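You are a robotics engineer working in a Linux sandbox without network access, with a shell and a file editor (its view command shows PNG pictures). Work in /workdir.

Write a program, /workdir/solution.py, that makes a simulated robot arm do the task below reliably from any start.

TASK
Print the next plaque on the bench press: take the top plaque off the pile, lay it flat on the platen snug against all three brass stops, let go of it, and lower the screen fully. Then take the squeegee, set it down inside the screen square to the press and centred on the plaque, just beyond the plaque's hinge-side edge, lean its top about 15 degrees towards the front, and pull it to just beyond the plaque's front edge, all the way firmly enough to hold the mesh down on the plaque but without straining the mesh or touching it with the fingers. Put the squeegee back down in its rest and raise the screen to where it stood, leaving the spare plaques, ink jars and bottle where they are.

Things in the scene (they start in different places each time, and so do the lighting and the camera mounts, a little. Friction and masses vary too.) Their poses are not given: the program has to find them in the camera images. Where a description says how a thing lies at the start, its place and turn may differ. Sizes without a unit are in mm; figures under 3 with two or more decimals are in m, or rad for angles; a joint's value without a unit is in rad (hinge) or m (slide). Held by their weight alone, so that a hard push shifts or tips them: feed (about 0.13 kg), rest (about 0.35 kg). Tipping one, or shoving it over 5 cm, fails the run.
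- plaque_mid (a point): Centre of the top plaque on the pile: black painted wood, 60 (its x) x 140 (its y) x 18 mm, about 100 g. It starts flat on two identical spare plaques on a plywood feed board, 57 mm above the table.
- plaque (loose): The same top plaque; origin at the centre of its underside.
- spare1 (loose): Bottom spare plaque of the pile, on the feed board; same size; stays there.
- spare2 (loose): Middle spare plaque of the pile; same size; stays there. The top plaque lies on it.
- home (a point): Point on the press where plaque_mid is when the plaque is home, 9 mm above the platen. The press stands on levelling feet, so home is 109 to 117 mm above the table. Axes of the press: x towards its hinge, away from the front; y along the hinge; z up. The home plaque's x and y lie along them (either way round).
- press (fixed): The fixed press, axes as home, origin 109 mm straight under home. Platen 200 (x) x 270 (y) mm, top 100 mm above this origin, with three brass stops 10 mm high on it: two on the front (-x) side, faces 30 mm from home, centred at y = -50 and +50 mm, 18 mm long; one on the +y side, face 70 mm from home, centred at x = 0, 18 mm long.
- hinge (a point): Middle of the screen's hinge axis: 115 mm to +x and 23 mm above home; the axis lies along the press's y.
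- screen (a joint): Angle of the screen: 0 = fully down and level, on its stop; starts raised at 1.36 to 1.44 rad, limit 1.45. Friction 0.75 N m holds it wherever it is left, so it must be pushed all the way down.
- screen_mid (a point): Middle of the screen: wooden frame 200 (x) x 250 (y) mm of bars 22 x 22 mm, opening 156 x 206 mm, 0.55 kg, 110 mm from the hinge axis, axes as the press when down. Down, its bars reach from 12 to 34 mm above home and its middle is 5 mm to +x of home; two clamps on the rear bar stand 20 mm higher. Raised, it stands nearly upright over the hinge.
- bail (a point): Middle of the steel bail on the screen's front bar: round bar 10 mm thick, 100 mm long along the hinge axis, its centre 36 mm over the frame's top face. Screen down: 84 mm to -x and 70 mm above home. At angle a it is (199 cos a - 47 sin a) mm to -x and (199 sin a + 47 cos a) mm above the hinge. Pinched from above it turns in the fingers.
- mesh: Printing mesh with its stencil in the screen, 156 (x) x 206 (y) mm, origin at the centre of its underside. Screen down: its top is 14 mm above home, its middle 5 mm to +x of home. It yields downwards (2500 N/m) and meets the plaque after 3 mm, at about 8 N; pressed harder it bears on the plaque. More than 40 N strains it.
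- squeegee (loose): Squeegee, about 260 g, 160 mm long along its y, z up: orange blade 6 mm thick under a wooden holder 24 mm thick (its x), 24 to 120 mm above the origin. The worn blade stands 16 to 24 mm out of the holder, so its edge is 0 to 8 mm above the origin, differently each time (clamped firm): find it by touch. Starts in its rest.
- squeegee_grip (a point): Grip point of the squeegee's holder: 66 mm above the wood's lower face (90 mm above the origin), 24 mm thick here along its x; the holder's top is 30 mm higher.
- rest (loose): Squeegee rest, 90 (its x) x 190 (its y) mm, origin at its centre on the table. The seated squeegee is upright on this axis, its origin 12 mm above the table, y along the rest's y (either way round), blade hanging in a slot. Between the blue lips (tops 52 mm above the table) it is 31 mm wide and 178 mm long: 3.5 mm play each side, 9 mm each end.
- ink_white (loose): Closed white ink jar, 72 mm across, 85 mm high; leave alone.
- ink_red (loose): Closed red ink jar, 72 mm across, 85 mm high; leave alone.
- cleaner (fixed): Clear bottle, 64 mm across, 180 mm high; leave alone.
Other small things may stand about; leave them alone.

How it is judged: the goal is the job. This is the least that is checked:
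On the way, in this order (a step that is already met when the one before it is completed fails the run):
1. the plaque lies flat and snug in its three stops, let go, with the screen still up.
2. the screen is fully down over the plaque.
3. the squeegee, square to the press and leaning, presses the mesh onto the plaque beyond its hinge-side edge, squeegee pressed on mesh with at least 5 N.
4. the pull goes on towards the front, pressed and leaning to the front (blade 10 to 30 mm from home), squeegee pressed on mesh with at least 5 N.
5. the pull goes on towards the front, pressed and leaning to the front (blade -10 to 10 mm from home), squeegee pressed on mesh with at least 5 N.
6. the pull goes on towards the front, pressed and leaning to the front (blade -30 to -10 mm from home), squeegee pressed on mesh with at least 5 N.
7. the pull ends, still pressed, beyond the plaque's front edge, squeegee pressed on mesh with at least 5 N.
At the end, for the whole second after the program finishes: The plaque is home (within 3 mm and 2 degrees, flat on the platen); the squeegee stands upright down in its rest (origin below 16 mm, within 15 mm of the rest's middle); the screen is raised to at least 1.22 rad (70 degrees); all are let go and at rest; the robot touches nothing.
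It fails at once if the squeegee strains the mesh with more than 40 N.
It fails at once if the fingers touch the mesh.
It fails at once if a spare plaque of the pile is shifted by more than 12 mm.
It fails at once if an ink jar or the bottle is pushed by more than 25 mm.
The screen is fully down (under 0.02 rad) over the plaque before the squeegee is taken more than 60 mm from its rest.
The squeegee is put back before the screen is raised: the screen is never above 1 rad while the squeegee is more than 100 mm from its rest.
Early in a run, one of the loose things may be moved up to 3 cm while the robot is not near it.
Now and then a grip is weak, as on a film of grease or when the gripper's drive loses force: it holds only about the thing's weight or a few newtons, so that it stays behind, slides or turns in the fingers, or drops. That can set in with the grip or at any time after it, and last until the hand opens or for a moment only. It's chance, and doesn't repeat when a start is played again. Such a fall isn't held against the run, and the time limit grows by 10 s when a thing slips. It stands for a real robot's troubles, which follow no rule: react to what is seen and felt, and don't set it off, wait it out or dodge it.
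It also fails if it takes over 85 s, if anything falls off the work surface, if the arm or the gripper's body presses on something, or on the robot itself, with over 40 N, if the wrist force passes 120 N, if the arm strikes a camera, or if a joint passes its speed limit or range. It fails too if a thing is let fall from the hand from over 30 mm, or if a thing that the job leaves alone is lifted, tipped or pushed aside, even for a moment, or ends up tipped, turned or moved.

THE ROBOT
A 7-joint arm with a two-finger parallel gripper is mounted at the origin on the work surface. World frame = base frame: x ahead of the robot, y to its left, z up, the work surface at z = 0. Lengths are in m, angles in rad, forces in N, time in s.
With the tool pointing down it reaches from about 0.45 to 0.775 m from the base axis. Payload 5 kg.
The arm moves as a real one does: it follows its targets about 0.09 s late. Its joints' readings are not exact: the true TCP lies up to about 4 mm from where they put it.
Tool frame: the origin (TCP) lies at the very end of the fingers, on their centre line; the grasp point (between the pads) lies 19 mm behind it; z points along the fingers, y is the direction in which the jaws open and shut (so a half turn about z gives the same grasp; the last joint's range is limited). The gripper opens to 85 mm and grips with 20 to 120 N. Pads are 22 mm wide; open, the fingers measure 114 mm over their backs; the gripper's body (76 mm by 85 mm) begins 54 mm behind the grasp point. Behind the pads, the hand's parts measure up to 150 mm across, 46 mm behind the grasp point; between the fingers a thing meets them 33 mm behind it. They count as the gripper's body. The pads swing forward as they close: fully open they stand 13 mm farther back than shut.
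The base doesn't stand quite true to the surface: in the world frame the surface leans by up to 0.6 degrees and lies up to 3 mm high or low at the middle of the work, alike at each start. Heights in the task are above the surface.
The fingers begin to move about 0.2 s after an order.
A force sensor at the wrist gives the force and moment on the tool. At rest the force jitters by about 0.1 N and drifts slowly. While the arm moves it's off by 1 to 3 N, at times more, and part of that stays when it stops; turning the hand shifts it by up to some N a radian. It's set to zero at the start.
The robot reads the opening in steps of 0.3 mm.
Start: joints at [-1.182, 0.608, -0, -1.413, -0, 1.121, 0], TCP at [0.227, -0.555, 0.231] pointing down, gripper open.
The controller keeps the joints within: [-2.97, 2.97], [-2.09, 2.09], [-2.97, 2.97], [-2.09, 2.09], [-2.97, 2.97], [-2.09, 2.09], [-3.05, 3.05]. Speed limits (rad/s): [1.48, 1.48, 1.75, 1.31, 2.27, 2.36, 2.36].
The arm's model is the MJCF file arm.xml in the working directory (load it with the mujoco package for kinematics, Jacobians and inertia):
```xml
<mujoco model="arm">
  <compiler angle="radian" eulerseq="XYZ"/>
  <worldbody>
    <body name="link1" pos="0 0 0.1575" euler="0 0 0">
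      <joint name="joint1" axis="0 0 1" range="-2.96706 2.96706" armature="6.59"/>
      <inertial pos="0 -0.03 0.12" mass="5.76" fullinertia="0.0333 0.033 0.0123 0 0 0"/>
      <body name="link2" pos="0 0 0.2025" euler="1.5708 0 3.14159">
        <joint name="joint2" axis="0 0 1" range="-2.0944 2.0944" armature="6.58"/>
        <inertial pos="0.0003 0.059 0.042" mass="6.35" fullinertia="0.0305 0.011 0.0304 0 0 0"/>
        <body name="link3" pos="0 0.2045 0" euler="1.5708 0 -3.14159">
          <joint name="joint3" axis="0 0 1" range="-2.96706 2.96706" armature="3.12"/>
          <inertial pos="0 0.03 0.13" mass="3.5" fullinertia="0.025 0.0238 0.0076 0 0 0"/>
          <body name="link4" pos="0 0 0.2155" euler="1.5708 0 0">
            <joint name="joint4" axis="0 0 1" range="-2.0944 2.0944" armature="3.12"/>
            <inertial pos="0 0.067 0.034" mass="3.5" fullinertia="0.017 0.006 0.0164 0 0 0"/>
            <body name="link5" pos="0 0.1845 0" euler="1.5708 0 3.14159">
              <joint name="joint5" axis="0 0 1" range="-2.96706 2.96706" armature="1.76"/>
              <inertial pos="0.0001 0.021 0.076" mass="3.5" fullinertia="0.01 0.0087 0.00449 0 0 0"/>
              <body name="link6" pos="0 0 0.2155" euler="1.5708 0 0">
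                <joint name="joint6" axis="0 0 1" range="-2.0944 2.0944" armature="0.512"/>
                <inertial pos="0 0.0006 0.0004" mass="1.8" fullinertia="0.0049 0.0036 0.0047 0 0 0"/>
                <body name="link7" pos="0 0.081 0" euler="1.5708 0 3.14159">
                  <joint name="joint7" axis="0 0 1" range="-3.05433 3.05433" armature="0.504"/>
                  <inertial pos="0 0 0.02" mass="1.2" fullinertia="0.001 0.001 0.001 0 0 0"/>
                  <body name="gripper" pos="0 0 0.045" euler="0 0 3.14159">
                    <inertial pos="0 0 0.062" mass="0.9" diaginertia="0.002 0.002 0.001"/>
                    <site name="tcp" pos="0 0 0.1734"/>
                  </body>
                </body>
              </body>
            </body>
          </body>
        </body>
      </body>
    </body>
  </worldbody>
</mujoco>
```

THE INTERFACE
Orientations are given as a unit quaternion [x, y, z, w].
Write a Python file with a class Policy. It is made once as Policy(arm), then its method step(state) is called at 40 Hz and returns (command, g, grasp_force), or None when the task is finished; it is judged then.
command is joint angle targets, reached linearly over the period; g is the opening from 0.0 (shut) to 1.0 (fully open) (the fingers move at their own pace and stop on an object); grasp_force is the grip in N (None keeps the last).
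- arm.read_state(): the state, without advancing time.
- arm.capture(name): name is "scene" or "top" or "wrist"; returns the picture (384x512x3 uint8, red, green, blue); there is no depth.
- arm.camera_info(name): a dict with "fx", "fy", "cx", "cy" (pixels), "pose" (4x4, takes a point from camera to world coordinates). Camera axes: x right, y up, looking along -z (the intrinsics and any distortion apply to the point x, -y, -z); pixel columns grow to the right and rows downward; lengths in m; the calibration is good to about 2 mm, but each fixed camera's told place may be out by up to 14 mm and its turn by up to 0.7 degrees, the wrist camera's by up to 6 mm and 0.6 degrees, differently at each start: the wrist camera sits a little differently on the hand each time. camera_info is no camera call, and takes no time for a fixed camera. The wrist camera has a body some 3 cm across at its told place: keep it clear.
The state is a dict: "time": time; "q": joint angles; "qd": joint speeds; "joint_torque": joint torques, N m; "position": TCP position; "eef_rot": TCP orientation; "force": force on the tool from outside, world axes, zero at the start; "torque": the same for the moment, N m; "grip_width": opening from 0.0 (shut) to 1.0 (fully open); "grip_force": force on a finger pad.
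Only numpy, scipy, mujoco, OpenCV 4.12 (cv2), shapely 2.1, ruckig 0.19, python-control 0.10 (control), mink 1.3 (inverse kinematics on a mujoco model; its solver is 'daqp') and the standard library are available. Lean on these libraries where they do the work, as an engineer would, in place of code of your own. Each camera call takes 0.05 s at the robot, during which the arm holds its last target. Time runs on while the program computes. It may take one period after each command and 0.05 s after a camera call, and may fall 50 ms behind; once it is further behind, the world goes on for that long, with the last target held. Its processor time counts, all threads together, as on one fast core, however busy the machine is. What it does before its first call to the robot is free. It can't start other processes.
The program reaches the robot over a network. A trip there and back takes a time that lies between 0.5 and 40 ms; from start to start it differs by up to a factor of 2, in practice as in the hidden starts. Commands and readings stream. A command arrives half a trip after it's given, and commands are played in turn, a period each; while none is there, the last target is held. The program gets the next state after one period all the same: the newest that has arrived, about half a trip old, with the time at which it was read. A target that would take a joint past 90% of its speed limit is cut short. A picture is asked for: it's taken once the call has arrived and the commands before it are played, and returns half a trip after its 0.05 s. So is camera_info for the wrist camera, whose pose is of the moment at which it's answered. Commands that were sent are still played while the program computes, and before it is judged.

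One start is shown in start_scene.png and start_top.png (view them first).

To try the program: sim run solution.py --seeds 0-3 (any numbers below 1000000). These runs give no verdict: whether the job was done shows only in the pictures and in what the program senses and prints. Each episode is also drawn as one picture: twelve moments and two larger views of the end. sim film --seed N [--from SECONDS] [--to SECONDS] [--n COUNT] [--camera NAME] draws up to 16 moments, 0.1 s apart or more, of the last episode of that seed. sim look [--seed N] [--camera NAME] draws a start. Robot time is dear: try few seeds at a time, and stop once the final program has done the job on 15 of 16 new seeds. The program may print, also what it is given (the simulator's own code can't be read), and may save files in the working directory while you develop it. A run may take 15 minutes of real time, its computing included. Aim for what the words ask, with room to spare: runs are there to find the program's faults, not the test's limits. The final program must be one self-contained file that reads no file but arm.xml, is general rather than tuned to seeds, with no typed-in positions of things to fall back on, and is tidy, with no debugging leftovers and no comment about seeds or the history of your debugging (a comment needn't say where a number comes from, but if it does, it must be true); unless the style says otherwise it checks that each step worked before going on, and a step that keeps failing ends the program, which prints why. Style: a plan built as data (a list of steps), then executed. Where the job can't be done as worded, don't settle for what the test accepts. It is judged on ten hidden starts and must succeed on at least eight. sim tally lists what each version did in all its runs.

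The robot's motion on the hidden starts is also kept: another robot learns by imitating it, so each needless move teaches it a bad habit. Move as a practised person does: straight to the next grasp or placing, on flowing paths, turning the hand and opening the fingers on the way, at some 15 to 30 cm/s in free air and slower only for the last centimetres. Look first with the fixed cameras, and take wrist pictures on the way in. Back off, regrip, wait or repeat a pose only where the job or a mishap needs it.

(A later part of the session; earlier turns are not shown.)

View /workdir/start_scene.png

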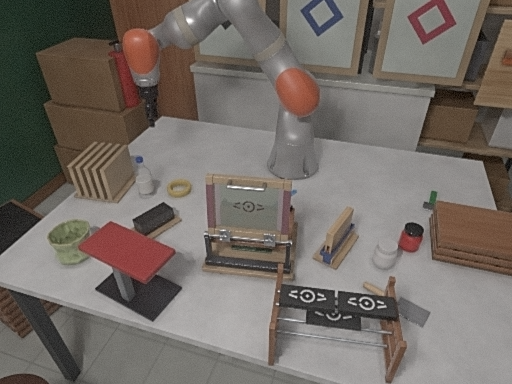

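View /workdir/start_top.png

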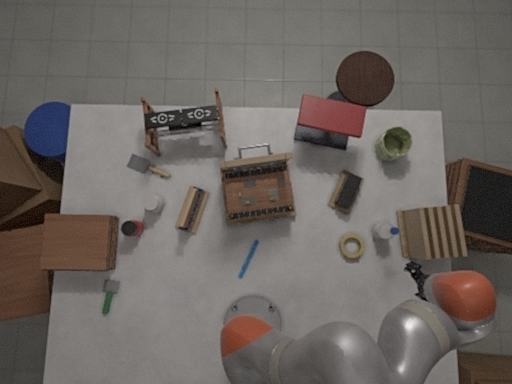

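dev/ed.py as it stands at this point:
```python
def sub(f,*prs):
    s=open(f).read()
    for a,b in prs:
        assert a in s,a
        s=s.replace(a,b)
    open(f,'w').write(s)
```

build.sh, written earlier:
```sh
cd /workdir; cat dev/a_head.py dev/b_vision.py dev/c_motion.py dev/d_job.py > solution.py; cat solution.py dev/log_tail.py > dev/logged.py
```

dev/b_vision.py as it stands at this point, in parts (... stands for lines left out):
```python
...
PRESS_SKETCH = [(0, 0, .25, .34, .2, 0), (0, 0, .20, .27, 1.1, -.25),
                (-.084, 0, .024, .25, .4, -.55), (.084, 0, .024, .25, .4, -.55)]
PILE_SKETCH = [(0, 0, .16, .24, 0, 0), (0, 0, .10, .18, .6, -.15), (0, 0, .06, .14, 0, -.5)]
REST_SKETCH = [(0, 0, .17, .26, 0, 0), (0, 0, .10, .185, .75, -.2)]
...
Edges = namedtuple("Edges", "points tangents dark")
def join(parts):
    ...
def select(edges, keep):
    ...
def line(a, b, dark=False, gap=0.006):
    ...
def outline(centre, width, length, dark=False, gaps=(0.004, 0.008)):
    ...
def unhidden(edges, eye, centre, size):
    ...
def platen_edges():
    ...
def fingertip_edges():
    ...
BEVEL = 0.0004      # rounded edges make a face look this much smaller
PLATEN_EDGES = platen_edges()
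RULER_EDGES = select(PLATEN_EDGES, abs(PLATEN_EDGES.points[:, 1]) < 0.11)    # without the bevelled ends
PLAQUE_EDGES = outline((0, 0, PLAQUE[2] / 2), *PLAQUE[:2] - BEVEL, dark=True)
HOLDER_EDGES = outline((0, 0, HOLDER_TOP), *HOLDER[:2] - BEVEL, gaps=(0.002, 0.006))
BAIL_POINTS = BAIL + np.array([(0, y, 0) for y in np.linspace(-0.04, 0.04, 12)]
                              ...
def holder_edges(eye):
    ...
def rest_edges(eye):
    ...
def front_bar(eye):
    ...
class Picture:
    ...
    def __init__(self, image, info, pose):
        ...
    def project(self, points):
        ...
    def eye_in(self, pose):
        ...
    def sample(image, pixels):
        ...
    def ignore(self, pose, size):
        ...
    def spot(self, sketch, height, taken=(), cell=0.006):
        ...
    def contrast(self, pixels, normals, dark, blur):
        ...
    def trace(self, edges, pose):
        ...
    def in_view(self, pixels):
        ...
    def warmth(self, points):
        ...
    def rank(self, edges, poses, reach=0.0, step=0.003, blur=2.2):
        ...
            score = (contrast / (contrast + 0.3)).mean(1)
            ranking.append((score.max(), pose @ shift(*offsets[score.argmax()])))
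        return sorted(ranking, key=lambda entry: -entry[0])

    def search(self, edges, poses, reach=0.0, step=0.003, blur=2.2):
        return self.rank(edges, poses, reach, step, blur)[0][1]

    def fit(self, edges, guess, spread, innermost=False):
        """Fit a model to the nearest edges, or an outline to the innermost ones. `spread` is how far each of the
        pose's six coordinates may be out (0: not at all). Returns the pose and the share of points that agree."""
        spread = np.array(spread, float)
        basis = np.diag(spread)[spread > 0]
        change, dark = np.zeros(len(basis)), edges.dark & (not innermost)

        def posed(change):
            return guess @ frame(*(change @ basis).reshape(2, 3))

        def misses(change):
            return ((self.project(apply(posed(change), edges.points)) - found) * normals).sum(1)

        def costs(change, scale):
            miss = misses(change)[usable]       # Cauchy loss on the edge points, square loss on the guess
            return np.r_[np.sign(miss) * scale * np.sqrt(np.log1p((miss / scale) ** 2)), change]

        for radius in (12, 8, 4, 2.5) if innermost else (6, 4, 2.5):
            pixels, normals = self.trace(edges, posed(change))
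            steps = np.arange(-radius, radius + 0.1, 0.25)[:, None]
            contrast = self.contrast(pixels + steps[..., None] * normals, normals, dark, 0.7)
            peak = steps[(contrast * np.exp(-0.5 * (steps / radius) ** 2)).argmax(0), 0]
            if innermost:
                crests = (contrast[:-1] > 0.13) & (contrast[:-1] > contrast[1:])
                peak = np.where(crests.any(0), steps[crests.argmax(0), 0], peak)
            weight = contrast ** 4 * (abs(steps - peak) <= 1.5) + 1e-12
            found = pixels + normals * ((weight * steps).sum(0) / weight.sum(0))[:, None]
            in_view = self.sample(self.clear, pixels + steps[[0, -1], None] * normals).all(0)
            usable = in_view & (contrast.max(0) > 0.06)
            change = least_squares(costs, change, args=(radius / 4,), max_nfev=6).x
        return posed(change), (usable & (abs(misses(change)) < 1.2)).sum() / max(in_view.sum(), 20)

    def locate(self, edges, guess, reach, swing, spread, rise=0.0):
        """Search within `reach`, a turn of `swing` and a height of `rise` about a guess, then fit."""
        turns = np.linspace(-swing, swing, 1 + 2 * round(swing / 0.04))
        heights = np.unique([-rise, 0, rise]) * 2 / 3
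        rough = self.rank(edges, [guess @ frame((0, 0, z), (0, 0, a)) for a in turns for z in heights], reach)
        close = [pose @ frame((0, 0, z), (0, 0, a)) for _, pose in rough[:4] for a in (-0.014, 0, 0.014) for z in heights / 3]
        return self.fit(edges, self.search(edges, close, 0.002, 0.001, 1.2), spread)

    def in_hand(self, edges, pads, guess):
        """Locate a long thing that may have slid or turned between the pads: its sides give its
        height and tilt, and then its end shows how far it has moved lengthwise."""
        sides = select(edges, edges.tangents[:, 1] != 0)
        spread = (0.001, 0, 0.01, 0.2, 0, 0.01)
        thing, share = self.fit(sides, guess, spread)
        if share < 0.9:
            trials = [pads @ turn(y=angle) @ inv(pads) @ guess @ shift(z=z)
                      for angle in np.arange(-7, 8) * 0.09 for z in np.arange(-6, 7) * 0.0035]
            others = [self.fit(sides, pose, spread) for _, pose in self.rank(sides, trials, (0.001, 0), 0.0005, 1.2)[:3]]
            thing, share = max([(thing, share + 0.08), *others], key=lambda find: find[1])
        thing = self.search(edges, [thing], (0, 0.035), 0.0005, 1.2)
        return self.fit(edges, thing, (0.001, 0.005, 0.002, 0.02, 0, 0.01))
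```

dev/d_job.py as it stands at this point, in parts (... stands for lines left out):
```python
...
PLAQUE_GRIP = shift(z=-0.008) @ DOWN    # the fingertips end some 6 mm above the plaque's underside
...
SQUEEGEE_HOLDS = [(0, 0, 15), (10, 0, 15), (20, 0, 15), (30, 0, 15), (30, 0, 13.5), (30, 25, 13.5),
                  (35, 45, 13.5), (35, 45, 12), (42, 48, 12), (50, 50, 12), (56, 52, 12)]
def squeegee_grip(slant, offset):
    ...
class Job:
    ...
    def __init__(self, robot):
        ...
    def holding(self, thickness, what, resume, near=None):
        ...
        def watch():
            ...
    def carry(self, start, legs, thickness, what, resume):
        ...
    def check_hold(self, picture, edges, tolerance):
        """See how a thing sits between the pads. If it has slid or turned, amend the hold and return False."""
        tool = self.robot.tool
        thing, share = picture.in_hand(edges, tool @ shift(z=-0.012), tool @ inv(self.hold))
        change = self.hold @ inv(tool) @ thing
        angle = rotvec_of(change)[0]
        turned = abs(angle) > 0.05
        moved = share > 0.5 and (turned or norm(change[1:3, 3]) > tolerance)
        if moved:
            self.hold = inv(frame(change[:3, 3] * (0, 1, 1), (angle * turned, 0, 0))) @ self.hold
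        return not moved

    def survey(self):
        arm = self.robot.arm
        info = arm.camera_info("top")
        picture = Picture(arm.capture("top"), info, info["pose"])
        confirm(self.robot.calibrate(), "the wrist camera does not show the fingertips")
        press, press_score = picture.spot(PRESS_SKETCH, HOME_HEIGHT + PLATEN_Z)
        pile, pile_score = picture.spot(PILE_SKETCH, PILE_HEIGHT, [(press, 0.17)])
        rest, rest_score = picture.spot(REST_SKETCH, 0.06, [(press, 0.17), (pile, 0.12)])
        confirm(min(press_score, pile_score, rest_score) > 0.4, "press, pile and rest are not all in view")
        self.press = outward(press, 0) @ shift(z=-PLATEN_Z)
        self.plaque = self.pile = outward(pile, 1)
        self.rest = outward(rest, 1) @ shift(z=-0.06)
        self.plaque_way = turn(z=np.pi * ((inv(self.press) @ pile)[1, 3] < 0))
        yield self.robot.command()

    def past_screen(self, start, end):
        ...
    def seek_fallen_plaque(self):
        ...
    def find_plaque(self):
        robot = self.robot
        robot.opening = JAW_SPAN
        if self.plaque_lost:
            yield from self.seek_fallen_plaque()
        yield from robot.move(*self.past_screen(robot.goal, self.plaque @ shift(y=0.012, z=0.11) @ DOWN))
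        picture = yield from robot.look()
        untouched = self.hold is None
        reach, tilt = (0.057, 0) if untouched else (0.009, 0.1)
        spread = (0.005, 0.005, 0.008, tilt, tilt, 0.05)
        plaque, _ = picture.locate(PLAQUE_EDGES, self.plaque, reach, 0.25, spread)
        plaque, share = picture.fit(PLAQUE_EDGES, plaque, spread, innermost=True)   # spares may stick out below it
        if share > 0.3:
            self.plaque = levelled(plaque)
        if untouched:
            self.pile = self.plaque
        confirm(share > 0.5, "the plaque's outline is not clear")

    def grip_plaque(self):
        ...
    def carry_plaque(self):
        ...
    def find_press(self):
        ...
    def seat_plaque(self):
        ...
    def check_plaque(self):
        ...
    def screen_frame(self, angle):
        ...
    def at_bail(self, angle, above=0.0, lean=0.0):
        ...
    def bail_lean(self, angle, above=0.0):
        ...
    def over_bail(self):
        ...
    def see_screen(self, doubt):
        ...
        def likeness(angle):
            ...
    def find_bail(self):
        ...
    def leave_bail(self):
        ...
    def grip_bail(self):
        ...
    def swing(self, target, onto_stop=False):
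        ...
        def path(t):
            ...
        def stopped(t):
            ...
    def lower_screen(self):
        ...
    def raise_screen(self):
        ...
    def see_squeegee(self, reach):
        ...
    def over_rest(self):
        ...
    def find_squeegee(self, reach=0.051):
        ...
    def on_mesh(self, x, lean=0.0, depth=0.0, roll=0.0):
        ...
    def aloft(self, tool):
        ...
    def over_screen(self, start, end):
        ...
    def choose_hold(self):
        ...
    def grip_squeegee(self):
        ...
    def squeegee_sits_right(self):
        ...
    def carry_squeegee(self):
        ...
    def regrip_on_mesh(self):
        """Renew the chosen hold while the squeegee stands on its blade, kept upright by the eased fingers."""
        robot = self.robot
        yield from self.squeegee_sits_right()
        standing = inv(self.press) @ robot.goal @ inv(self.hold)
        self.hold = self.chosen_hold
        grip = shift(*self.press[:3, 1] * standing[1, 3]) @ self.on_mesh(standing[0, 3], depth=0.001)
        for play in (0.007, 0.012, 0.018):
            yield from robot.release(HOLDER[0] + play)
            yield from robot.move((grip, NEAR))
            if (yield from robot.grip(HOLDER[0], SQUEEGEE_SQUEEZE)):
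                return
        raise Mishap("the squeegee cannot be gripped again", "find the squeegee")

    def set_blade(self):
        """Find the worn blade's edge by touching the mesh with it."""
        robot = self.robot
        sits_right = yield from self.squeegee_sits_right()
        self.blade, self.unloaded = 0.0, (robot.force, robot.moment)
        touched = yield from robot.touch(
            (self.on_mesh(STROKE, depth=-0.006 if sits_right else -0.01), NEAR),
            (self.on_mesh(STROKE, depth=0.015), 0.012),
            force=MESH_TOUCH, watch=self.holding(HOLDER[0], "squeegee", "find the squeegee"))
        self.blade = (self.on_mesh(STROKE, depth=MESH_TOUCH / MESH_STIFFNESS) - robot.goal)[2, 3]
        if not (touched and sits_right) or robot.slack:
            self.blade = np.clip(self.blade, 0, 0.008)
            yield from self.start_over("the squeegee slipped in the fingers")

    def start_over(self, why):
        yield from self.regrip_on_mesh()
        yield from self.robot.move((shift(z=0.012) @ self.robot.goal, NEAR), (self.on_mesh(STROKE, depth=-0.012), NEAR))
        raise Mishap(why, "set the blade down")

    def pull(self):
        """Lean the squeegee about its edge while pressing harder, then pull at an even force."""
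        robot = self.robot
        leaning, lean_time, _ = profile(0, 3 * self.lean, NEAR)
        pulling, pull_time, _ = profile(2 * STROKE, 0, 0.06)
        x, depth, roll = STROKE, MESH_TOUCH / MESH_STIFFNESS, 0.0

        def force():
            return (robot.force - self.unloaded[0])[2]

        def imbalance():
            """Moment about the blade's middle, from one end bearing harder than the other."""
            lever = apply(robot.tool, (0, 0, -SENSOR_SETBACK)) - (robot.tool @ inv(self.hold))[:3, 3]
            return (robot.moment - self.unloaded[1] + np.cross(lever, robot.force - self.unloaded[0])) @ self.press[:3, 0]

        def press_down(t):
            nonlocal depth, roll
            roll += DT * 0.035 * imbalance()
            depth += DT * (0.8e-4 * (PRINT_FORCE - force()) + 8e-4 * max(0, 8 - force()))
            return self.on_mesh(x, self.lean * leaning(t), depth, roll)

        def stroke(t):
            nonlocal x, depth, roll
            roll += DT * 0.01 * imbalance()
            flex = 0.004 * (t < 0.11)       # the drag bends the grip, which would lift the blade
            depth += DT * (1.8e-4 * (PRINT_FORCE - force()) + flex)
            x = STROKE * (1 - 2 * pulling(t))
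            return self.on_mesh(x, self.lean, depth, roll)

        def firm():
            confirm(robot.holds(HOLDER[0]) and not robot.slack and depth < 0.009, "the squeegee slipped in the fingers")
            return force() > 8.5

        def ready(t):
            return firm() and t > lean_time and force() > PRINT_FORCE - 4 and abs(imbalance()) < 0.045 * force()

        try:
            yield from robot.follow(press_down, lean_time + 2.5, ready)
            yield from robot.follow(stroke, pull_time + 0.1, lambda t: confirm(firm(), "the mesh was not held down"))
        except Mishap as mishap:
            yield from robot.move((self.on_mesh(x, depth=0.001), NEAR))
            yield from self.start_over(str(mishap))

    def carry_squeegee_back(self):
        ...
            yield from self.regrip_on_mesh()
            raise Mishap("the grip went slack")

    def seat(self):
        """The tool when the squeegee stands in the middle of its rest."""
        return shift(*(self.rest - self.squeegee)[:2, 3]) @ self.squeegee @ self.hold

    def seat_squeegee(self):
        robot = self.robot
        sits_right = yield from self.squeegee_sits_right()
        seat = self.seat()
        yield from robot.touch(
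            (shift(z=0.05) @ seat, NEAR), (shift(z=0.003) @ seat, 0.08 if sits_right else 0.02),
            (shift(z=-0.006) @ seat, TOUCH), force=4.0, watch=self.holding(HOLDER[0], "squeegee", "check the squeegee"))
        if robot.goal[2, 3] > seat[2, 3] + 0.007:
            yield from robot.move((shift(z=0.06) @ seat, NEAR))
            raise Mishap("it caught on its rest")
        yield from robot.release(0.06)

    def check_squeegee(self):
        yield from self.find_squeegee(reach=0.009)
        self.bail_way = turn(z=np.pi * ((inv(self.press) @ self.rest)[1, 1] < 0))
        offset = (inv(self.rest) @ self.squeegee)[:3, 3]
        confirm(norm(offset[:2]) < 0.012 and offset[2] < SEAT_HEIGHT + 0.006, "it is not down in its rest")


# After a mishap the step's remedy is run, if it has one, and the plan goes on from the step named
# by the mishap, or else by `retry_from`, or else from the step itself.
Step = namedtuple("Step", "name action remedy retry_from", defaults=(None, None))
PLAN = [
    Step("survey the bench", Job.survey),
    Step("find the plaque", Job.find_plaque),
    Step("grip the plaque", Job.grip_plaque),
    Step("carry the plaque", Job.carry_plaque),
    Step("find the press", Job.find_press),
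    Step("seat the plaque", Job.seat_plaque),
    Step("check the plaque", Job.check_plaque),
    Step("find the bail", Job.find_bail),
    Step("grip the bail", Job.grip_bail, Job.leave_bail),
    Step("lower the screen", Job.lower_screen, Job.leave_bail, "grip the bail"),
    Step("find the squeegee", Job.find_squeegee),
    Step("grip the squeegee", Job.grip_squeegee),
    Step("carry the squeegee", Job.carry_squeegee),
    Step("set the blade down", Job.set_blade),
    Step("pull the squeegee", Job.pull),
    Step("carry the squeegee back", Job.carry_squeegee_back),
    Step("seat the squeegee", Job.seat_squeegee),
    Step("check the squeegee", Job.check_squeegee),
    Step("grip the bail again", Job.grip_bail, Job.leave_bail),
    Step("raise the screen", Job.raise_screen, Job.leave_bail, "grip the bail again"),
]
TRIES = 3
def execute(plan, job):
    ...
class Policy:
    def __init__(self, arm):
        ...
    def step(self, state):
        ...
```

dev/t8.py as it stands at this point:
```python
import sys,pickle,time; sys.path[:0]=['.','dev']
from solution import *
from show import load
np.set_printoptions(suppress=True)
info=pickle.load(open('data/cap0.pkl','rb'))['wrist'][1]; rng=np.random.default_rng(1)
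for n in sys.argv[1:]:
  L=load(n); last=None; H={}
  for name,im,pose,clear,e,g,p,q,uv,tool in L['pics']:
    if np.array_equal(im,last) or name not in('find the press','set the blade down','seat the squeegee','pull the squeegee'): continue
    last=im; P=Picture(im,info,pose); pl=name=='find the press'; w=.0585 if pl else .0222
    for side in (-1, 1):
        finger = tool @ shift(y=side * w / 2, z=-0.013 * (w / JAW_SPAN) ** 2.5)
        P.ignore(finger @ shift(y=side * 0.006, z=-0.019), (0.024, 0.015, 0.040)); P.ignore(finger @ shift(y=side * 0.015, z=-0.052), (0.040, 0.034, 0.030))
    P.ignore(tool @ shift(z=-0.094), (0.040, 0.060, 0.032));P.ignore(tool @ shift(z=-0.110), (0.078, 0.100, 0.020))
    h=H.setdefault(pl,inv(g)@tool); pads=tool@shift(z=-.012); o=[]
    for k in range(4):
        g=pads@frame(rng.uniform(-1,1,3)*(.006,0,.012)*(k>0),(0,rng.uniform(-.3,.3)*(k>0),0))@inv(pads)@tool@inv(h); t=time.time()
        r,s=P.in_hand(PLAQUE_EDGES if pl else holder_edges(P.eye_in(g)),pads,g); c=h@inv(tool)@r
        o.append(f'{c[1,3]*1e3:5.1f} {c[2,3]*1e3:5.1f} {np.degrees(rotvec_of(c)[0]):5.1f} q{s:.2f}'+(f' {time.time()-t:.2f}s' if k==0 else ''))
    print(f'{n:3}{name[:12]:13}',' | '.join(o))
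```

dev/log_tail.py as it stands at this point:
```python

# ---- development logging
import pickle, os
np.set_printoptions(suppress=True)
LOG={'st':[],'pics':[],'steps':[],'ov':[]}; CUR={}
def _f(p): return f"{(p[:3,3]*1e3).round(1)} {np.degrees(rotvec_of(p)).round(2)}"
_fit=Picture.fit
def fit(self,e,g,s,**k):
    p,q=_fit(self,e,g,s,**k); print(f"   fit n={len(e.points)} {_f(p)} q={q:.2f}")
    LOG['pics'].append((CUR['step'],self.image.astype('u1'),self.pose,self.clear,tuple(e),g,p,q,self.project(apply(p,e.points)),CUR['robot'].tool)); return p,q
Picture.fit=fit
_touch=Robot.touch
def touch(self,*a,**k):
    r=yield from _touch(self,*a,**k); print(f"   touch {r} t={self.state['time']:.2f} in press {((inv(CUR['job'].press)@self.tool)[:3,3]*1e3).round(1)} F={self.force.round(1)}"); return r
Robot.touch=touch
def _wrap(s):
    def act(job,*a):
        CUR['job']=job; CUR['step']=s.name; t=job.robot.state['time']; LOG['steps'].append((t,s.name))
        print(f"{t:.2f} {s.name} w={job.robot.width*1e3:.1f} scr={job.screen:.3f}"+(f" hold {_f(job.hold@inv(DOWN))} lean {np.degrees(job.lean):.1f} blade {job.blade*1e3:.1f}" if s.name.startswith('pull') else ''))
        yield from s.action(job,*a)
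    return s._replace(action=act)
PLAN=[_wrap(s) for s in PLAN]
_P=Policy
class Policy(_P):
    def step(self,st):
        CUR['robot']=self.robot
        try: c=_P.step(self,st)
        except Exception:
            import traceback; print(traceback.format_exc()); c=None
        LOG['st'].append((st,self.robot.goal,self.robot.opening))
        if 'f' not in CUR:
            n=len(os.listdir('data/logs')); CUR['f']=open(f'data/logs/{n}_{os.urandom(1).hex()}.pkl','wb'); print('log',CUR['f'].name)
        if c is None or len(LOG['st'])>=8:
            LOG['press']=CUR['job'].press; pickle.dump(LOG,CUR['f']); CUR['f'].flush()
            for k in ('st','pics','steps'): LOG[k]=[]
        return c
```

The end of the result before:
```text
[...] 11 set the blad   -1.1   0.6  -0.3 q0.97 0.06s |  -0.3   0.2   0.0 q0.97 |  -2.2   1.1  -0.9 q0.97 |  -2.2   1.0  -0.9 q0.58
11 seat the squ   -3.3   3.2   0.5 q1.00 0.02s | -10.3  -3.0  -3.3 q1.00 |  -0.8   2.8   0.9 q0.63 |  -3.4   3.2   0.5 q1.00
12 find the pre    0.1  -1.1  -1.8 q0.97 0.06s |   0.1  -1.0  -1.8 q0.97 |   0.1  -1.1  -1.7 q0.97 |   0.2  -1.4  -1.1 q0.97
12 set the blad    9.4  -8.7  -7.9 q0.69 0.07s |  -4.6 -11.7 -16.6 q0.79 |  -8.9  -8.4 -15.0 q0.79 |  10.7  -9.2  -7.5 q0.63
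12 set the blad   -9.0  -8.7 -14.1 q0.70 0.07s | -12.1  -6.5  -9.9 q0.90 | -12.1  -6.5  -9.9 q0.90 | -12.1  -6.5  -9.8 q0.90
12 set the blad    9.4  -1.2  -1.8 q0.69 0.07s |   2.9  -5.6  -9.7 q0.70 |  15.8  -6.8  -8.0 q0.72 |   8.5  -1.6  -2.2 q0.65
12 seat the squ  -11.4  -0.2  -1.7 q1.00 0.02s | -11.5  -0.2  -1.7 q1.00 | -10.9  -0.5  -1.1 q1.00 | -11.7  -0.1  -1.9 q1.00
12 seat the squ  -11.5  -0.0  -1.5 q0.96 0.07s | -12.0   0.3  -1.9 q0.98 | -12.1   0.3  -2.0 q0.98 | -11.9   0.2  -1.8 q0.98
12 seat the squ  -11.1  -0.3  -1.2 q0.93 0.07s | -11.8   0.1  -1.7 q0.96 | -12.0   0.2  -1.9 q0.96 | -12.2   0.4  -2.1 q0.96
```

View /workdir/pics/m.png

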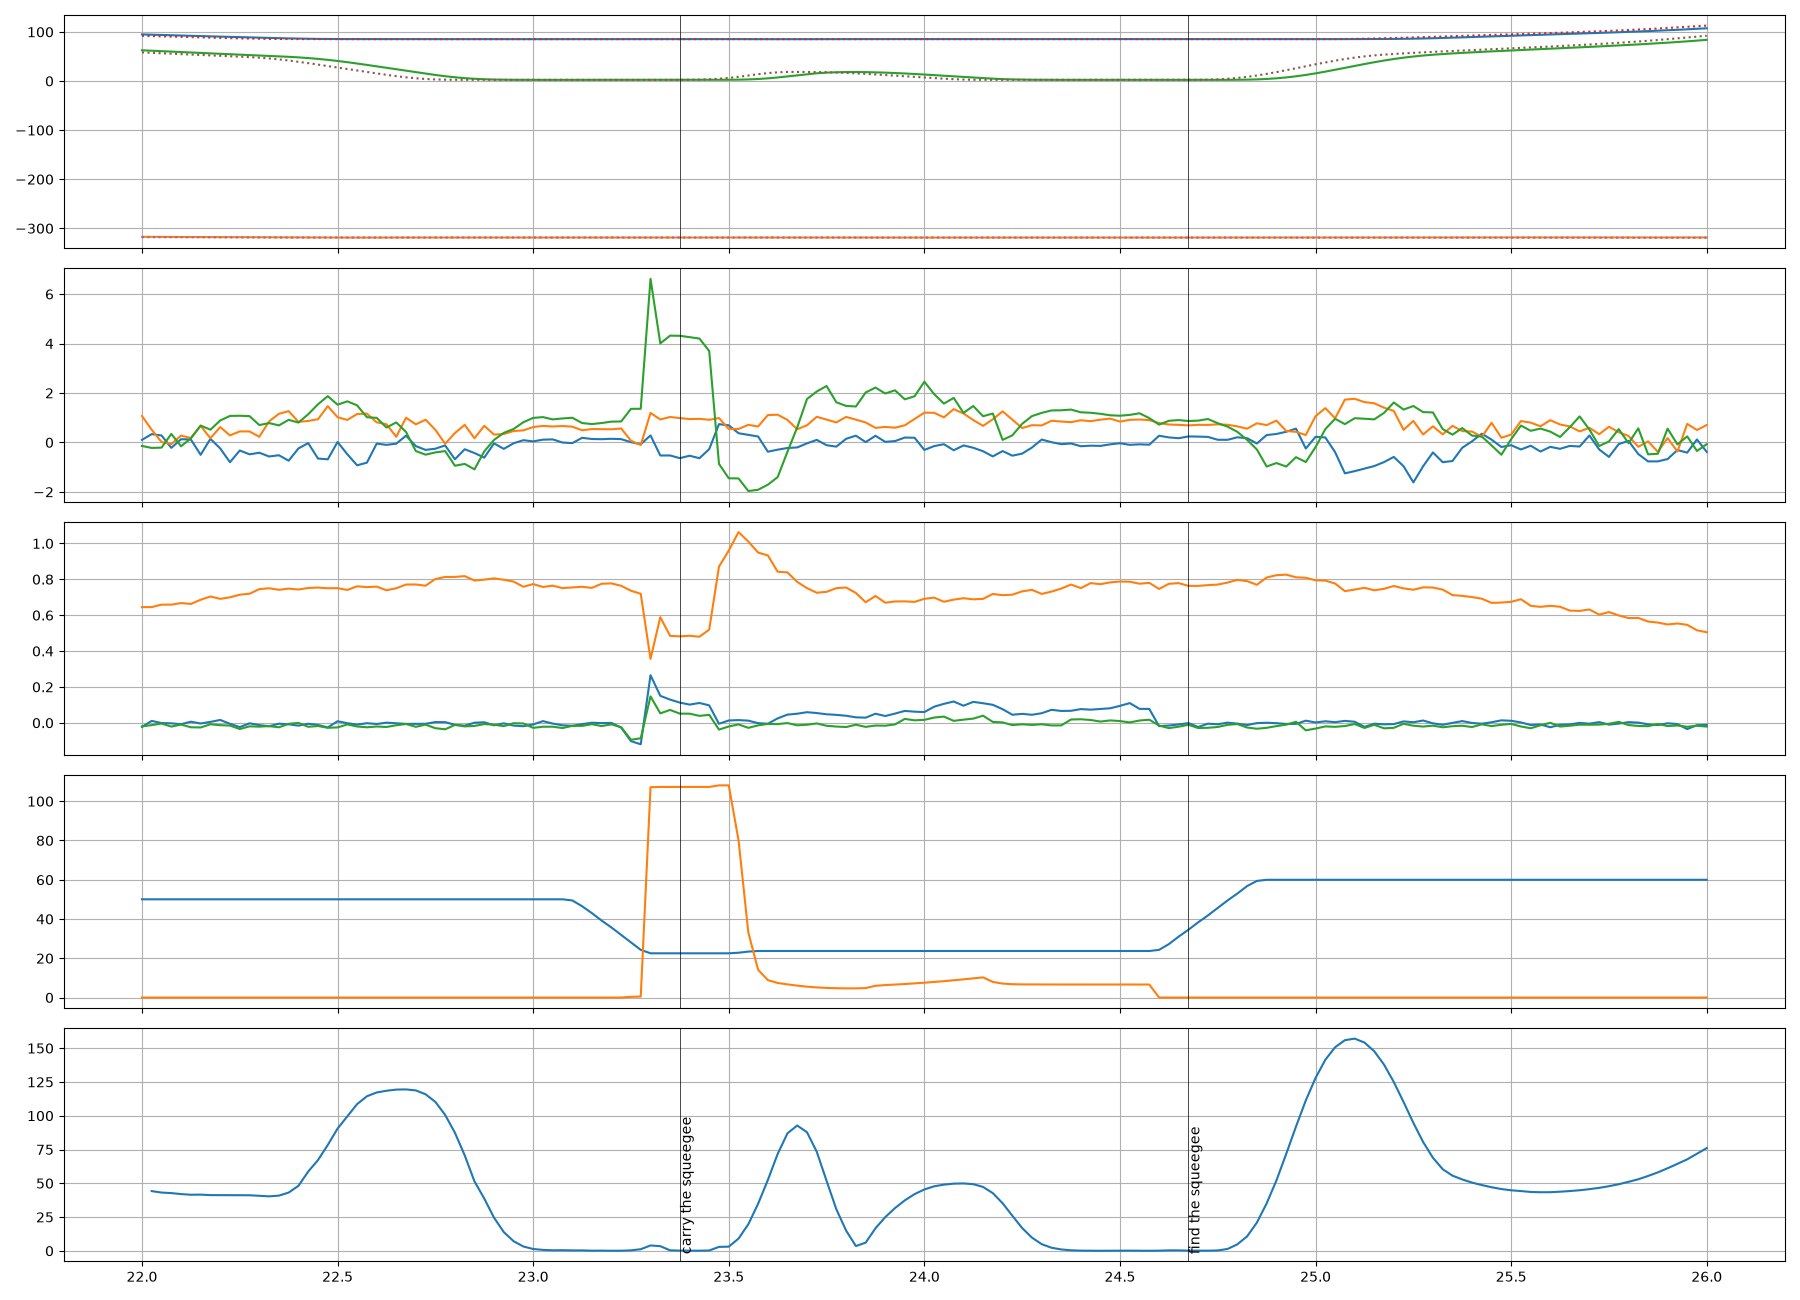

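```bash
cd /workdir; python - <<'E'
import sys; sys.path.insert(0,'dev')
from ed import sub
s=open('dev/b_vision.py').read()
s=s[:s.index("    def in_hand(")]+'''    def in_hand(self, edges, guess, pivot, turns):
        """Locate a held thing that may have slid down, or turned by one of `turns` about its point `pivot`."""
        edges, guess = edges._replace(points=edges.points - pivot), guess @ shift(*pivot)
        spread = (0.001, 0.003, 0.004, 0.008, 0, 0.01)
        thing, share = self.fit(edges, self.search(edges, [guess], (0, 0.005), 0.001), spread)
        if share < 0.9:
            trials = [guess @ frame((0, 0, z), (angle, 0, 0)) for angle in turns for z in np.arange(-9, 3) * 0.003]
            other = self.fit(edges, self.search(edges, trials, (0, 0.002), 0.001, 1.2), spread)
            thing, share = other if other[1] > share + 0.08 else (thing, share)
        return thing @ shift(*-pivot), share


'''
open('dev/b_vision.py','w').write(s)
s=open('dev/d_job.py').read()
a=s.index("        thing, share = picture.in_hand"); b=s.index("    def survey(")
s=s[:a]+'''        pivot = apply(self.hold, (0, 0, -0.012))
        off_centre = abs(pivot[1]) > 0.015      # then its weight turns it, and one way only
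        turns = np.sign(pivot[1]) * np.arange(0, 0.7, 0.02) if off_centre else np.arange(-2, 3) * 0.04
        thing, share = picture.in_hand(edges, tool @ inv(self.hold), pivot, turns)
        change = self.hold @ inv(tool) @ thing
        slide, angle = (apply(change, pivot) - pivot) * (0, 1, 1), rotvec_of(change)[0]
        turned = abs(angle) > 0.04
        moved = share > 0.5 and (turned or norm(slide) > tolerance)
        if moved:
            self.hold = inv(frame(pivot + slide, (angle * turned, 0, 0)) @ shift(*-pivot)) @ self.hold
        return not moved

'''+s[b:]
a=s.index("        yield from self.squeegee_sits_right()\n        standing"); b=s.index("    def set_blade")
s=s[:a]+'''        standing = self.press @ shift(*(inv(self.press) @ robot.goal @ inv(self.hold))[:2, 3], 0.013) @ self.squeegee_way
        self.hold, self.blade = self.chosen_hold, 0.0
        for play in (0.007, 0.012, 0.018):
            yield from robot.release(HOLDER[0] + play)
            yield from robot.wait(0.15)
            picture = yield from robot.look()
            edges = holder_edges(picture.eye_in(standing))
            guess = picture.search(edges, [standing @ shift(z=z) for z in np.arange(-3, 4) * 0.002],
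                                   (play / 2 + 0.001, 0.02), 0.0007, 1.2)
            seen, share = picture.fit(edges, guess, (0.002, 0.003, 0.002, 0, 0, 0.03))
            offset = (inv(standing) @ seen)[:3, 3] * (0, 1, 1) * (share > 0.5)
            yield from robot.move((standing @ shift(*offset) @ self.hold, NEAR))
            if (yield from robot.grip(HOLDER[0], SQUEEGEE_SQUEEZE)):
                return
        raise Mishap("the squeegee cannot be gripped again", "find the squeegee")

'''+s[b:]
a=s.index("    def seat_squeegee"); b=s.index("    def check_squeegee")
s=s[:a]+'''    def seat_squeegee(self):
        robot = self.robot
        watch = self.holding(HOLDER[0], "squeegee", "check the squeegee")
        sits_right = yield from self.squeegee_sits_right()
        seat, self.unloaded = self.seat(), (robot.force, robot.moment)
        sure = sits_right and self.hold is self.chosen_hold
        yield from robot.touch((shift(z=0.05) @ seat, NEAR), (shift(z=0.004) @ seat, 0.07 if sure else 0.025),
                               (shift(z=-0.008) @ seat, TOUCH), force=4.0, watch=watch)
        short = (robot.goal - seat)[2, 3]
        if short > 0.011:       # one end stands on a lip: go up, and away from that end
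            self.hold = shift(y=-0.007 * np.sign(self.imbalance() @ self.rest[:3, 0])) @ self.hold
            yield from robot.move((shift(z=0.06) @ seat, NEAR), (shift(z=0.06) @ self.seat(), NEAR))
            raise Mishap("it caught on its rest")
        yield from robot.release(0.06)

'''+s[b:]
a=s.index("        def imbalance():"); b=s.index("        def press_down")
s=s[:a]+'''        def imbalance():
            return self.imbalance() @ self.press[:3, 0]

'''+s[b:]
s=s.replace("    def pull(self):",'''    def imbalance(self):
        """Moment about the blade's middle, as when one end bears harder than the other."""
        robot, (force, moment) = self.robot, self.unloaded
        lever = apply(robot.tool, (0, 0, -SENSOR_SETBACK)) - (robot.tool @ inv(self.hold))[:3, 3]
        return robot.moment - moment + np.cross(lever, robot.force - force)

    def pull(self):''')
open('dev/d_job.py','w').write(s)
sub('dev/d_job.py',("""        sits_right = yield from self.squeegee_sits_right()
        seat, self.unloaded = self.seat(), (robot.force, robot.moment)
        sure = sits_right and self.hold is self.chosen_hold
""","""        sure = self.hold is self.chosen_hold and (yield from self.squeegee_sits_right())
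        seat, self.unloaded = self.seat(), (robot.force, robot.moment)
"""),("depth=-0.006 if sits_right else -0.01","depth=-0.007 if sits_right else -0.018"))
sub('dev/t8.py',("r,s=P.in_hand(PLAQUE_EDGES if pl else holder_edges(P.eye_in(g)),pads,g)","r,s=P.in_hand(PLAQUE_EDGES if pl else holder_edges(P.eye_in(g)),g,pv,np.sign(pv[1]) * np.arange(0, 0.7, 0.02) if oc else np.arange(-2, 3) * 0.04)"),
("g=pads@frame(rng.uniform(-1,1,3)*(.006,0,.012)*(k>0),(0,rng.uniform(-.3,.3)*(k>0),0))@inv(pads)@tool@inv(h)","pv=apply(h,(0,0,-.012)); oc=abs(pv[1])>.015; g=tool@inv(h)@frame(pv,(-np.sign(pv[1])*oc*rng.uniform(0,.3)*(k>0),0,0))@shift(z=k*.005)@shift(*-pv)"))
E
sh dev/build.sh; python dev/t8.py 2 4 5 6 7 8 9 10 11 12
```

```text
2  find the pre    0.8  -0.2  -0.1 q1.00 0.03s |   0.8  -0.1  -0.1 q1.00 |   0.8   0.0  -0.1 q1.00 |   1.2  -1.7   2.1 q0.93
2  set the blad    0.8  -0.7  -0.0 q1.00 0.02s |   0.6  -0.5  -0.1 q1.00 |   0.5  -0.3  -0.1 q1.00 |  -0.5  15.4  -0.1 q0.96
2  seat the squ    0.9   3.9   0.1 q0.87 0.04s |   0.8   4.1   0.1 q0.87 |   2.6   4.3  -0.0 q1.00 |   0.3  10.4   0.0 q0.93
4  find the pre   -2.4  -5.3  -0.2 q1.00 0.02s |  -2.4  -5.4  -0.1 q1.00 |  -2.4  -5.4  -0.1 q1.00 |  -2.3  -5.4  -0.1 q1.00
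4  set the blad   -0.5  -2.7  -0.0 q1.00 0.01s |  -0.6  -2.5  -0.1 q1.00 |  -5.0  -0.8  -2.2 q1.00 |  -1.8  16.7   0.0 q0.92
4  set the blad   -0.5  -2.6  -0.0 q0.97 0.01s |  -0.6  -2.4  -0.1 q0.97 |   6.3  -2.1  -0.1 q0.91 |   3.5  22.6   0.1 q0.93
4  set the blad    0.1   1.3   0.0 q1.00 0.01s |  -0.1   1.5  -0.0 q1.00 |   5.8   1.6  -0.1 q1.00 |   3.5  21.9   0.1 q0.96
4  seat the squ    9.7  -0.0   4.6 q0.90 0.03s |   9.8  -0.1   4.6 q0.90 |  -0.4   5.8  -0.1 q0.83 |  -0.9  12.7  -0.1 q0.93
5  find the pre   -1.1  -4.0  -0.1 q1.00 0.01s |  -0.7   4.8  -0.1 q0.96 |  -0.7   5.0  -0.1 q0.96 |  -0.3  17.8  -0.0 q0.88
5  set the blad    1.3   0.1  -0.0 q1.00 0.01s |   0.8   0.7  -0.0 q1.00 |   0.4   1.4  -0.1 q1.00 |   1.3   1.0  -0.1 q1.00
5  seat the squ    0.6   1.1  -0.0 q0.85 0.03s |  -1.7   4.9  -0.0 q0.85 |  -2.2   5.6  -0.1 q0.85 |  -2.3   5.8  -0.1 q0.85
6  find the pre   -2.0  -0.5  -0.1 q1.00 0.01s |  -2.0  -0.4  -0.2 q1.00 |  -2.0  -0.5  -0.1 q1.00 |  -2.0  -0.5  -0.1 q1.00
6  set the blad   18.1 -10.0  12.1 q0.88 0.08s |  19.6  -9.7  12.2 q0.84 | -13.8  18.9 -11.7 q0.81 | -14.6  30.0 -13.3 q0.80
6  pull the squ    1.2  -0.2  -0.4 q0.82 0.07s |   6.0  -5.8   3.2 q0.87 |  -2.0  10.7  -3.2 q1.00 |   0.2  15.5  -1.4 q0.90
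6  set the blad    2.5   1.9  -0.4 q0.82 0.08s | -10.6  20.2 -14.5 q0.72 |   0.8 -11.1  -0.3 q0.85 |  11.5   4.2   6.4 q0.78
6  seat the squ   40.9 -35.8  21.2 q0.80 0.08s |   3.6   4.9  -0.1 q0.54 |  -9.2  19.8 -10.9 q0.59 |   2.2 -10.8  -0.2 q0.86
7  find the pre   -3.5  -7.4  -0.0 q1.00 0.02s |  -3.5   3.6  -0.1 q0.93 |  -2.6 -11.1   4.5 q1.00 |  -2.6 -11.2   4.5 q1.00
7  find the pre   -0.3  -1.1   0.0 q0.96 0.01s |  -0.3  -1.0  -0.0 q0.96 |  -0.4   3.4  -0.0 q0.93 |   0.1  -2.6   2.3 q1.00
8  find the pre    1.1  -1.0  -0.0 q1.00 0.01s |   1.1  -0.8  -0.1 q1.00 |   0.8   6.9  -0.0 q0.89 |   1.1  -1.0   0.0 q1.00
8  set the blad    3.0   0.7  -0.0 q0.94 0.01s |   4.7   1.1  -0.1 q0.97 |   2.7   1.1  -0.1 q0.94 |  -5.9   5.7  -4.6 q0.94
8  seat the squ   -0.8   1.6  -0.0 q1.00 0.02s |  -0.9   1.8  -0.1 q1.00 |  -1.0   1.9  -0.1 q1.00 |  -1.2   2.2  -0.2 q1.00
9  find the pre   -0.4  -2.0  -0.0 q1.00 0.01s |  -0.4  -1.9  -0.1 q1.00 |  -0.7   5.1  -0.1 q0.93 |  -0.7   7.4  -0.2 q0.89
9  set the blad   -0.1  -0.4  -0.1 q0.97 0.01s |  -3.1  -0.3  -2.3 q0.97 |  -2.6  -0.5  -1.7 q0.95 |  -4.5  -0.4  -2.5 q0.95
9  seat the squ   -0.2   0.3  -0.1 q0.95 0.01s |   3.8   0.5  -0.1 q0.95 |   0.1   0.5  -1.2 q0.97 |  -1.3   0.8  -1.9 q1.00
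10 find the pre    0.4  -0.6  -0.1 q1.00 0.02s |   0.4  -0.5  -0.1 q1.00 |   1.3  -3.8   4.4 q0.93 |   1.3  -3.8   4.4 q0.93
10 set the blad    0.0  -1.8  -0.0 q1.00 0.02s |  -2.6  -1.5  -0.1 q1.00 |  -2.0  14.2   0.0 q0.96 |  -4.2  14.5  -0.0 q0.96
10 seat the squ   -2.8   1.2  -0.0 q1.00 0.02s |  -2.9   1.4  -0.1 q1.00 |  -3.1   1.6  -0.1 q1.00 |  -3.9   8.8  -0.1 q1.00
11 find the pre   -0.1  -0.5  -0.1 q0.96 0.01s |  -0.1  -0.4  -0.1 q0.96 |  -0.1   4.3  -0.1 q0.89 |   0.3  -1.9   2.1 q0.87
11 set the blad   -0.4   0.2  -0.0 q0.97 0.02s |  -0.6   0.4  -0.1 q0.97 |  -0.7   0.7  -0.1 q0.97 |  -2.5  19.9   0.0 q1.00
11 seat the squ   -4.2   3.5   0.1 q1.00 0.02s |  -4.4   3.7   0.0 q1.00 |  -4.7   8.0   0.0 q1.00 |  -4.8   8.2  -0.1 q1.00
12 find the pre    0.3  -1.9  -0.3 q0.93 0.02s |   0.3  -1.7  -0.3 q0.93 |   0.4   6.7  -0.1 q0.93 |   0.4  16.4   0.0 q0.80
12 set the blad  -13.1  -5.6  -8.0 q0.94 0.07s | -12.9  -5.8  -7.5 q0.90 | -13.3  -5.4  -8.4 q0.94 | -13.1  -5.6  -7.9 q0.94
12 set the blad  -12.5  -6.1  -8.1 q0.94 0.07s | -12.9  -5.8  -9.4 q0.92 | -12.8  -5.9  -8.4 q0.96 | -12.5  -6.1  -8.5 q0.96
12 set the blad    5.1  -0.5   0.1 q0.82 0.07s |  -1.4  -8.5  -1.7 q1.00 |  -1.1  -8.7  -1.5 q1.00 |  -0.3  -9.2  -0.9 q1.00
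12 seat the squ  -14.4   1.3  -7.8 q0.82 0.07s | -14.3   1.3  -5.8 q0.98 | -16.8   3.5  -7.6 q0.80 | -15.2   2.0  -7.3 q0.84
12 seat the squ  -15.5   2.3  -7.9 q0.84 0.07s | -18.6   5.2  -9.8 q0.79 |   9.3  -1.6   3.4 q0.84 | -17.9   4.5  -9.1 q0.76
12 seat the squ  -15.5   2.4  -7.9 q0.80 0.07s | -16.3   3.0  -6.9 q0.86 | -20.4   6.9 -10.8 q0.83 | -15.3   2.2  -6.1 q0.92
```

```bash
cd /workdir; python - <<'E'
import sys; sys.path.insert(0,'dev')
from ed import sub
s=open('dev/b_vision.py').read()
s=s[:s.index("        spread = (0.001, 0.003, 0.004")]+'''        trials = [guess @ frame((0, 0, z), (angle, 0, 0)) for angle in turns for z in np.arange(-14, 3) * 0.002]
        starts = [self.search(edges, poses, (0.0005, 0.004), 0.0005, 1.2) for poses in ([guess], trials)]
        finds = [self.fit(edges, start, (0.001, 0.003, 0.002, 0.008, 0, 0.01), radii=(3, 2)) for start in starts]
        still, slipped = (self.rank(edges, [pose], blur=0.7)[0][0] for pose, _ in finds)
        thing, share = finds[int(slipped > 1.1 * still)]
        return thing @ shift(*-pivot), share


'''
open('dev/b_vision.py','w').write(s)
sub('dev/b_vision.py',("spread, innermost=False)","spread, radii=(6, 4, 2.5), innermost=False)"),("(12, 8, 4, 2.5) if innermost else (6, 4, 2.5)","radii"))
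sub('dev/d_job.py',("spread, innermost=True)   # spares may stick out below it","spread, (12, 8, 4, 2.5), innermost=True)    # spares stick out"),("else np.arange(-2, 3) * 0.04","else [0]"))
sub('dev/t8.py',("else np.arange(-2, 3) * 0.04","else [0]"))
sub('dev/log_tail.py',("def fit(self,e,g,s,**k):","def fit(self,e,g,*s,**k):"),("_fit(self,e,g,s,**k)","_fit(self,e,g,*s,**k)"))
E
sh dev/build.sh; python dev/t8.py 2 4 5 6 7 8 9 10 11 12
```

```text
2  find the pre    0.8  -0.2  -0.1 q1.00 0.03s |   0.8   0.9  -0.2 q0.97 |   0.8  -0.2  -0.1 q1.00 |   3.7  -0.1  -0.1 q1.00
2  set the blad    0.7  -0.7  -0.0 q1.00 0.03s |   0.3   0.4  -0.2 q1.00 |   1.1  -1.4   0.1 q1.00 |  -0.4  15.3  -0.1 q0.96
2  seat the squ    3.1 -29.1   0.0 q0.95 0.03s |   0.7   4.3   0.0 q0.90 |   2.2   9.3   0.0 q1.00 |   0.9   3.1   0.1 q0.97
4  find the pre   -2.3  -5.5  -0.1 q1.00 0.02s |  -2.4  -5.4  -0.1 q1.00 |  -2.3  -5.5  -0.1 q1.00 |  -2.4  -5.4  -0.1 q1.00
4  set the blad   -0.7  -2.4  -0.1 q1.00 0.02s |  -0.4  -2.8   0.0 q1.00 |  -0.5  -2.7  -0.0 q1.00 |  -0.4  -2.8   0.0 q1.00
4  set the blad   -0.7  -2.2  -0.1 q0.97 0.02s |  -1.1   0.1  -0.2 q0.83 |  -0.5  -2.7  -0.0 q1.00 |  -0.4  -2.8   0.0 q1.00
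4  set the blad    0.1   1.2   0.1 q1.00 0.02s |  -0.3   1.8  -0.1 q1.00 |  -0.0   1.5  -0.0 q1.00 |   0.0   1.3   0.0 q1.00
4  seat the squ    0.3   1.4   0.1 q0.93 0.02s |  -0.1   5.4   0.0 q0.83 |  -0.7   6.8  -0.2 q0.93 |   0.2   2.0   0.1 q0.97
5  find the pre   -1.1  -3.7  -0.1 q1.00 0.02s |  -0.7   4.6  -0.1 q0.96 |  -1.1  -4.1  -0.1 q1.00 |  -1.1  -4.0  -0.1 q1.00
5  set the blad    1.3   0.1  -0.0 q1.00 0.02s |  -0.0   2.0  -0.1 q1.00 |   0.8   0.8  -0.1 q1.00 |   1.5  -0.2   0.0 q1.00
5  seat the squ    1.1   0.4   0.0 q0.91 0.02s |  -1.7   4.9  -0.0 q0.85 |  -1.4   4.5  -0.0 q0.85 |  -1.0   3.7  -0.0 q0.94
6  find the pre   -2.0  -0.5  -0.1 q1.00 0.02s |  -2.0  -0.6  -0.1 q1.00 |  -2.0  -0.5  -0.1 q1.00 |  -2.0  -0.6  -0.1 q1.00
6  set the blad   19.4  -9.8  12.2 q0.90 0.13s |  19.4  -9.8  12.2 q0.89 |  17.8 -10.1  12.2 q0.91 |  17.0 -10.4  12.0 q0.88
6  pull the squ    5.9  -5.9   3.2 q0.89 0.13s |   6.1  -5.8   3.2 q0.89 |   6.5  -5.5   3.4 q0.90 |   6.3  -5.8   3.2 q0.89
6  set the blad    3.0 -10.7  -0.0 q0.94 0.14s |   2.7 -10.8  -0.1 q0.95 |   2.2 -10.9  -0.1 q0.94 |  11.0   4.1   6.5 q0.82
6  seat the squ   41.3 -35.7  21.3 q0.80 0.14s |   2.9 -10.7  -0.1 q0.89 |   3.0 -10.8  -0.0 q0.89 |   3.0 -10.7  -0.1 q0.89
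7  find the pre   -3.5  -7.6   0.0 q1.00 0.02s |  -3.5  -7.5  -0.0 q1.00 |  -3.5  -7.6   0.0 q1.00 |  -3.5  -7.5  -0.0 q1.00
7  find the pre   -0.3  -1.0  -0.0 q0.96 0.02s |  -0.3  -1.2   0.0 q0.96 |  -0.2  -1.2   0.1 q0.96 |  -0.3  -1.2   0.0 q0.96
8  find the pre    1.1  -0.8  -0.1 q1.00 0.02s |   1.0   1.1  -0.2 q1.00 |   1.1  -1.1   0.0 q1.00 |   1.1  -1.2   0.1 q1.00
8  set the blad    3.1   0.6  -0.0 q0.94 0.02s |   2.6   1.4  -0.2 q0.97 |   2.9   0.9  -0.1 q0.94 |   3.0   0.7  -0.1 q0.94
8  seat the squ   -0.7   1.4   0.0 q1.00 0.02s |  -1.1   2.1  -0.2 q1.00 |  -0.8   1.7  -0.1 q1.00 |  -0.9   1.8  -0.1 q1.00
9  find the pre   -0.4  -1.9  -0.1 q1.00 0.02s |  -0.4  -2.2   0.0 q1.00 |  -0.4  -2.3   0.1 q1.00 |  -0.4  -2.2   0.0 q1.00
9  set the blad   -0.1  -0.4  -0.0 q1.00 0.14s |  -2.6   0.2  -3.5 q0.98 |  -4.1   0.3  -4.0 q0.95 |  -2.7   0.2  -3.6 q0.98
9  seat the squ   -0.2   0.2  -0.1 q0.95 0.14s |  -1.9   1.2  -0.2 q1.00 |  -2.9   1.5  -3.4 q1.00 |  -4.0   1.7  -4.0 q1.00
10 find the pre    0.4  -0.6  -0.1 q1.00 0.02s |   0.4  -0.7  -0.0 q1.00 |   0.4  -0.6  -0.1 q1.00 |   0.4  -0.7  -0.0 q1.00
10 set the blad   -2.6  -1.5  -0.1 q1.00 0.02s |  -3.1  -0.1  -0.3 q1.00 |  -2.2  -2.2   0.1 q1.00 |  -0.3  14.3  -0.0 q0.97
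10 seat the squ    0.1 -21.5   0.2 q1.00 0.02s |  -3.2   1.8  -0.2 q1.00 |  -2.9   1.4  -0.1 q1.00 |  -2.8   1.2  -0.0 q1.00
11 find the pre   -0.1  -0.5  -0.1 q0.96 0.02s |  -0.1  -0.6  -0.0 q0.96 |  -0.1  -0.5  -0.1 q0.96 |  -0.1  -0.6  -0.0 q0.96
11 set the blad   -0.4   0.2  -0.0 q0.97 0.02s |  -0.9   1.1  -0.2 q0.97 |  -0.2  -0.2   0.1 q0.97 |  -0.5   0.4  -0.0 q0.97
11 seat the squ   -4.0   3.1   0.2 q1.00 0.02s |  -4.4   3.8  -0.0 q1.00 |  -3.3   8.3  -0.1 q0.93 |  -4.1   3.3   0.1 q1.00
12 find the pre    0.3  -1.7  -0.2 q1.00 0.02s |   0.3  -2.2  -0.1 q0.97 |   0.3  -2.4  -0.1 q0.90 |   0.3  -2.2  -0.1 q0.97
12 set the blad  -13.0  -5.7  -9.1 q0.94 0.12s | -12.9  -5.8  -8.6 q0.94 | -13.6  -5.1  -9.5 q0.94 | -13.4  -5.4  -9.0 q0.92
12 set the blad  -12.6  -6.0  -9.2 q0.94 0.11s | -12.8  -5.9  -9.5 q0.94 | -12.0  -6.6  -8.5 q0.96 | -12.3  -6.3  -8.5 q0.96
12 set the blad   -9.0  -2.8  -6.9 q0.87 0.12s |  -4.4  -6.7  -5.0 q0.96 |  -3.7  -7.3  -4.7 q0.98 |  -7.7  -4.0  -6.5 q0.94
12 seat the squ  -13.9   1.0  -5.6 q0.98 0.12s | -14.3   1.3  -5.8 q0.94 | -20.5   6.8  -9.9 q0.82 | -20.2   6.5  -9.7 q0.80
12 seat the squ  -14.6   1.7  -5.6 q0.96 0.11s | -17.4   4.1  -8.7 q0.80 | -20.3   7.2 -12.3 q0.75 | -21.4   8.2 -12.5 q0.77
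12 seat the squ  -14.4   1.5  -5.6 q0.92 0.12s | -17.5   4.2  -9.4 q0.81 | -20.1   6.9 -12.0 q0.77 | -19.5   5.9  -9.7 q0.82
```

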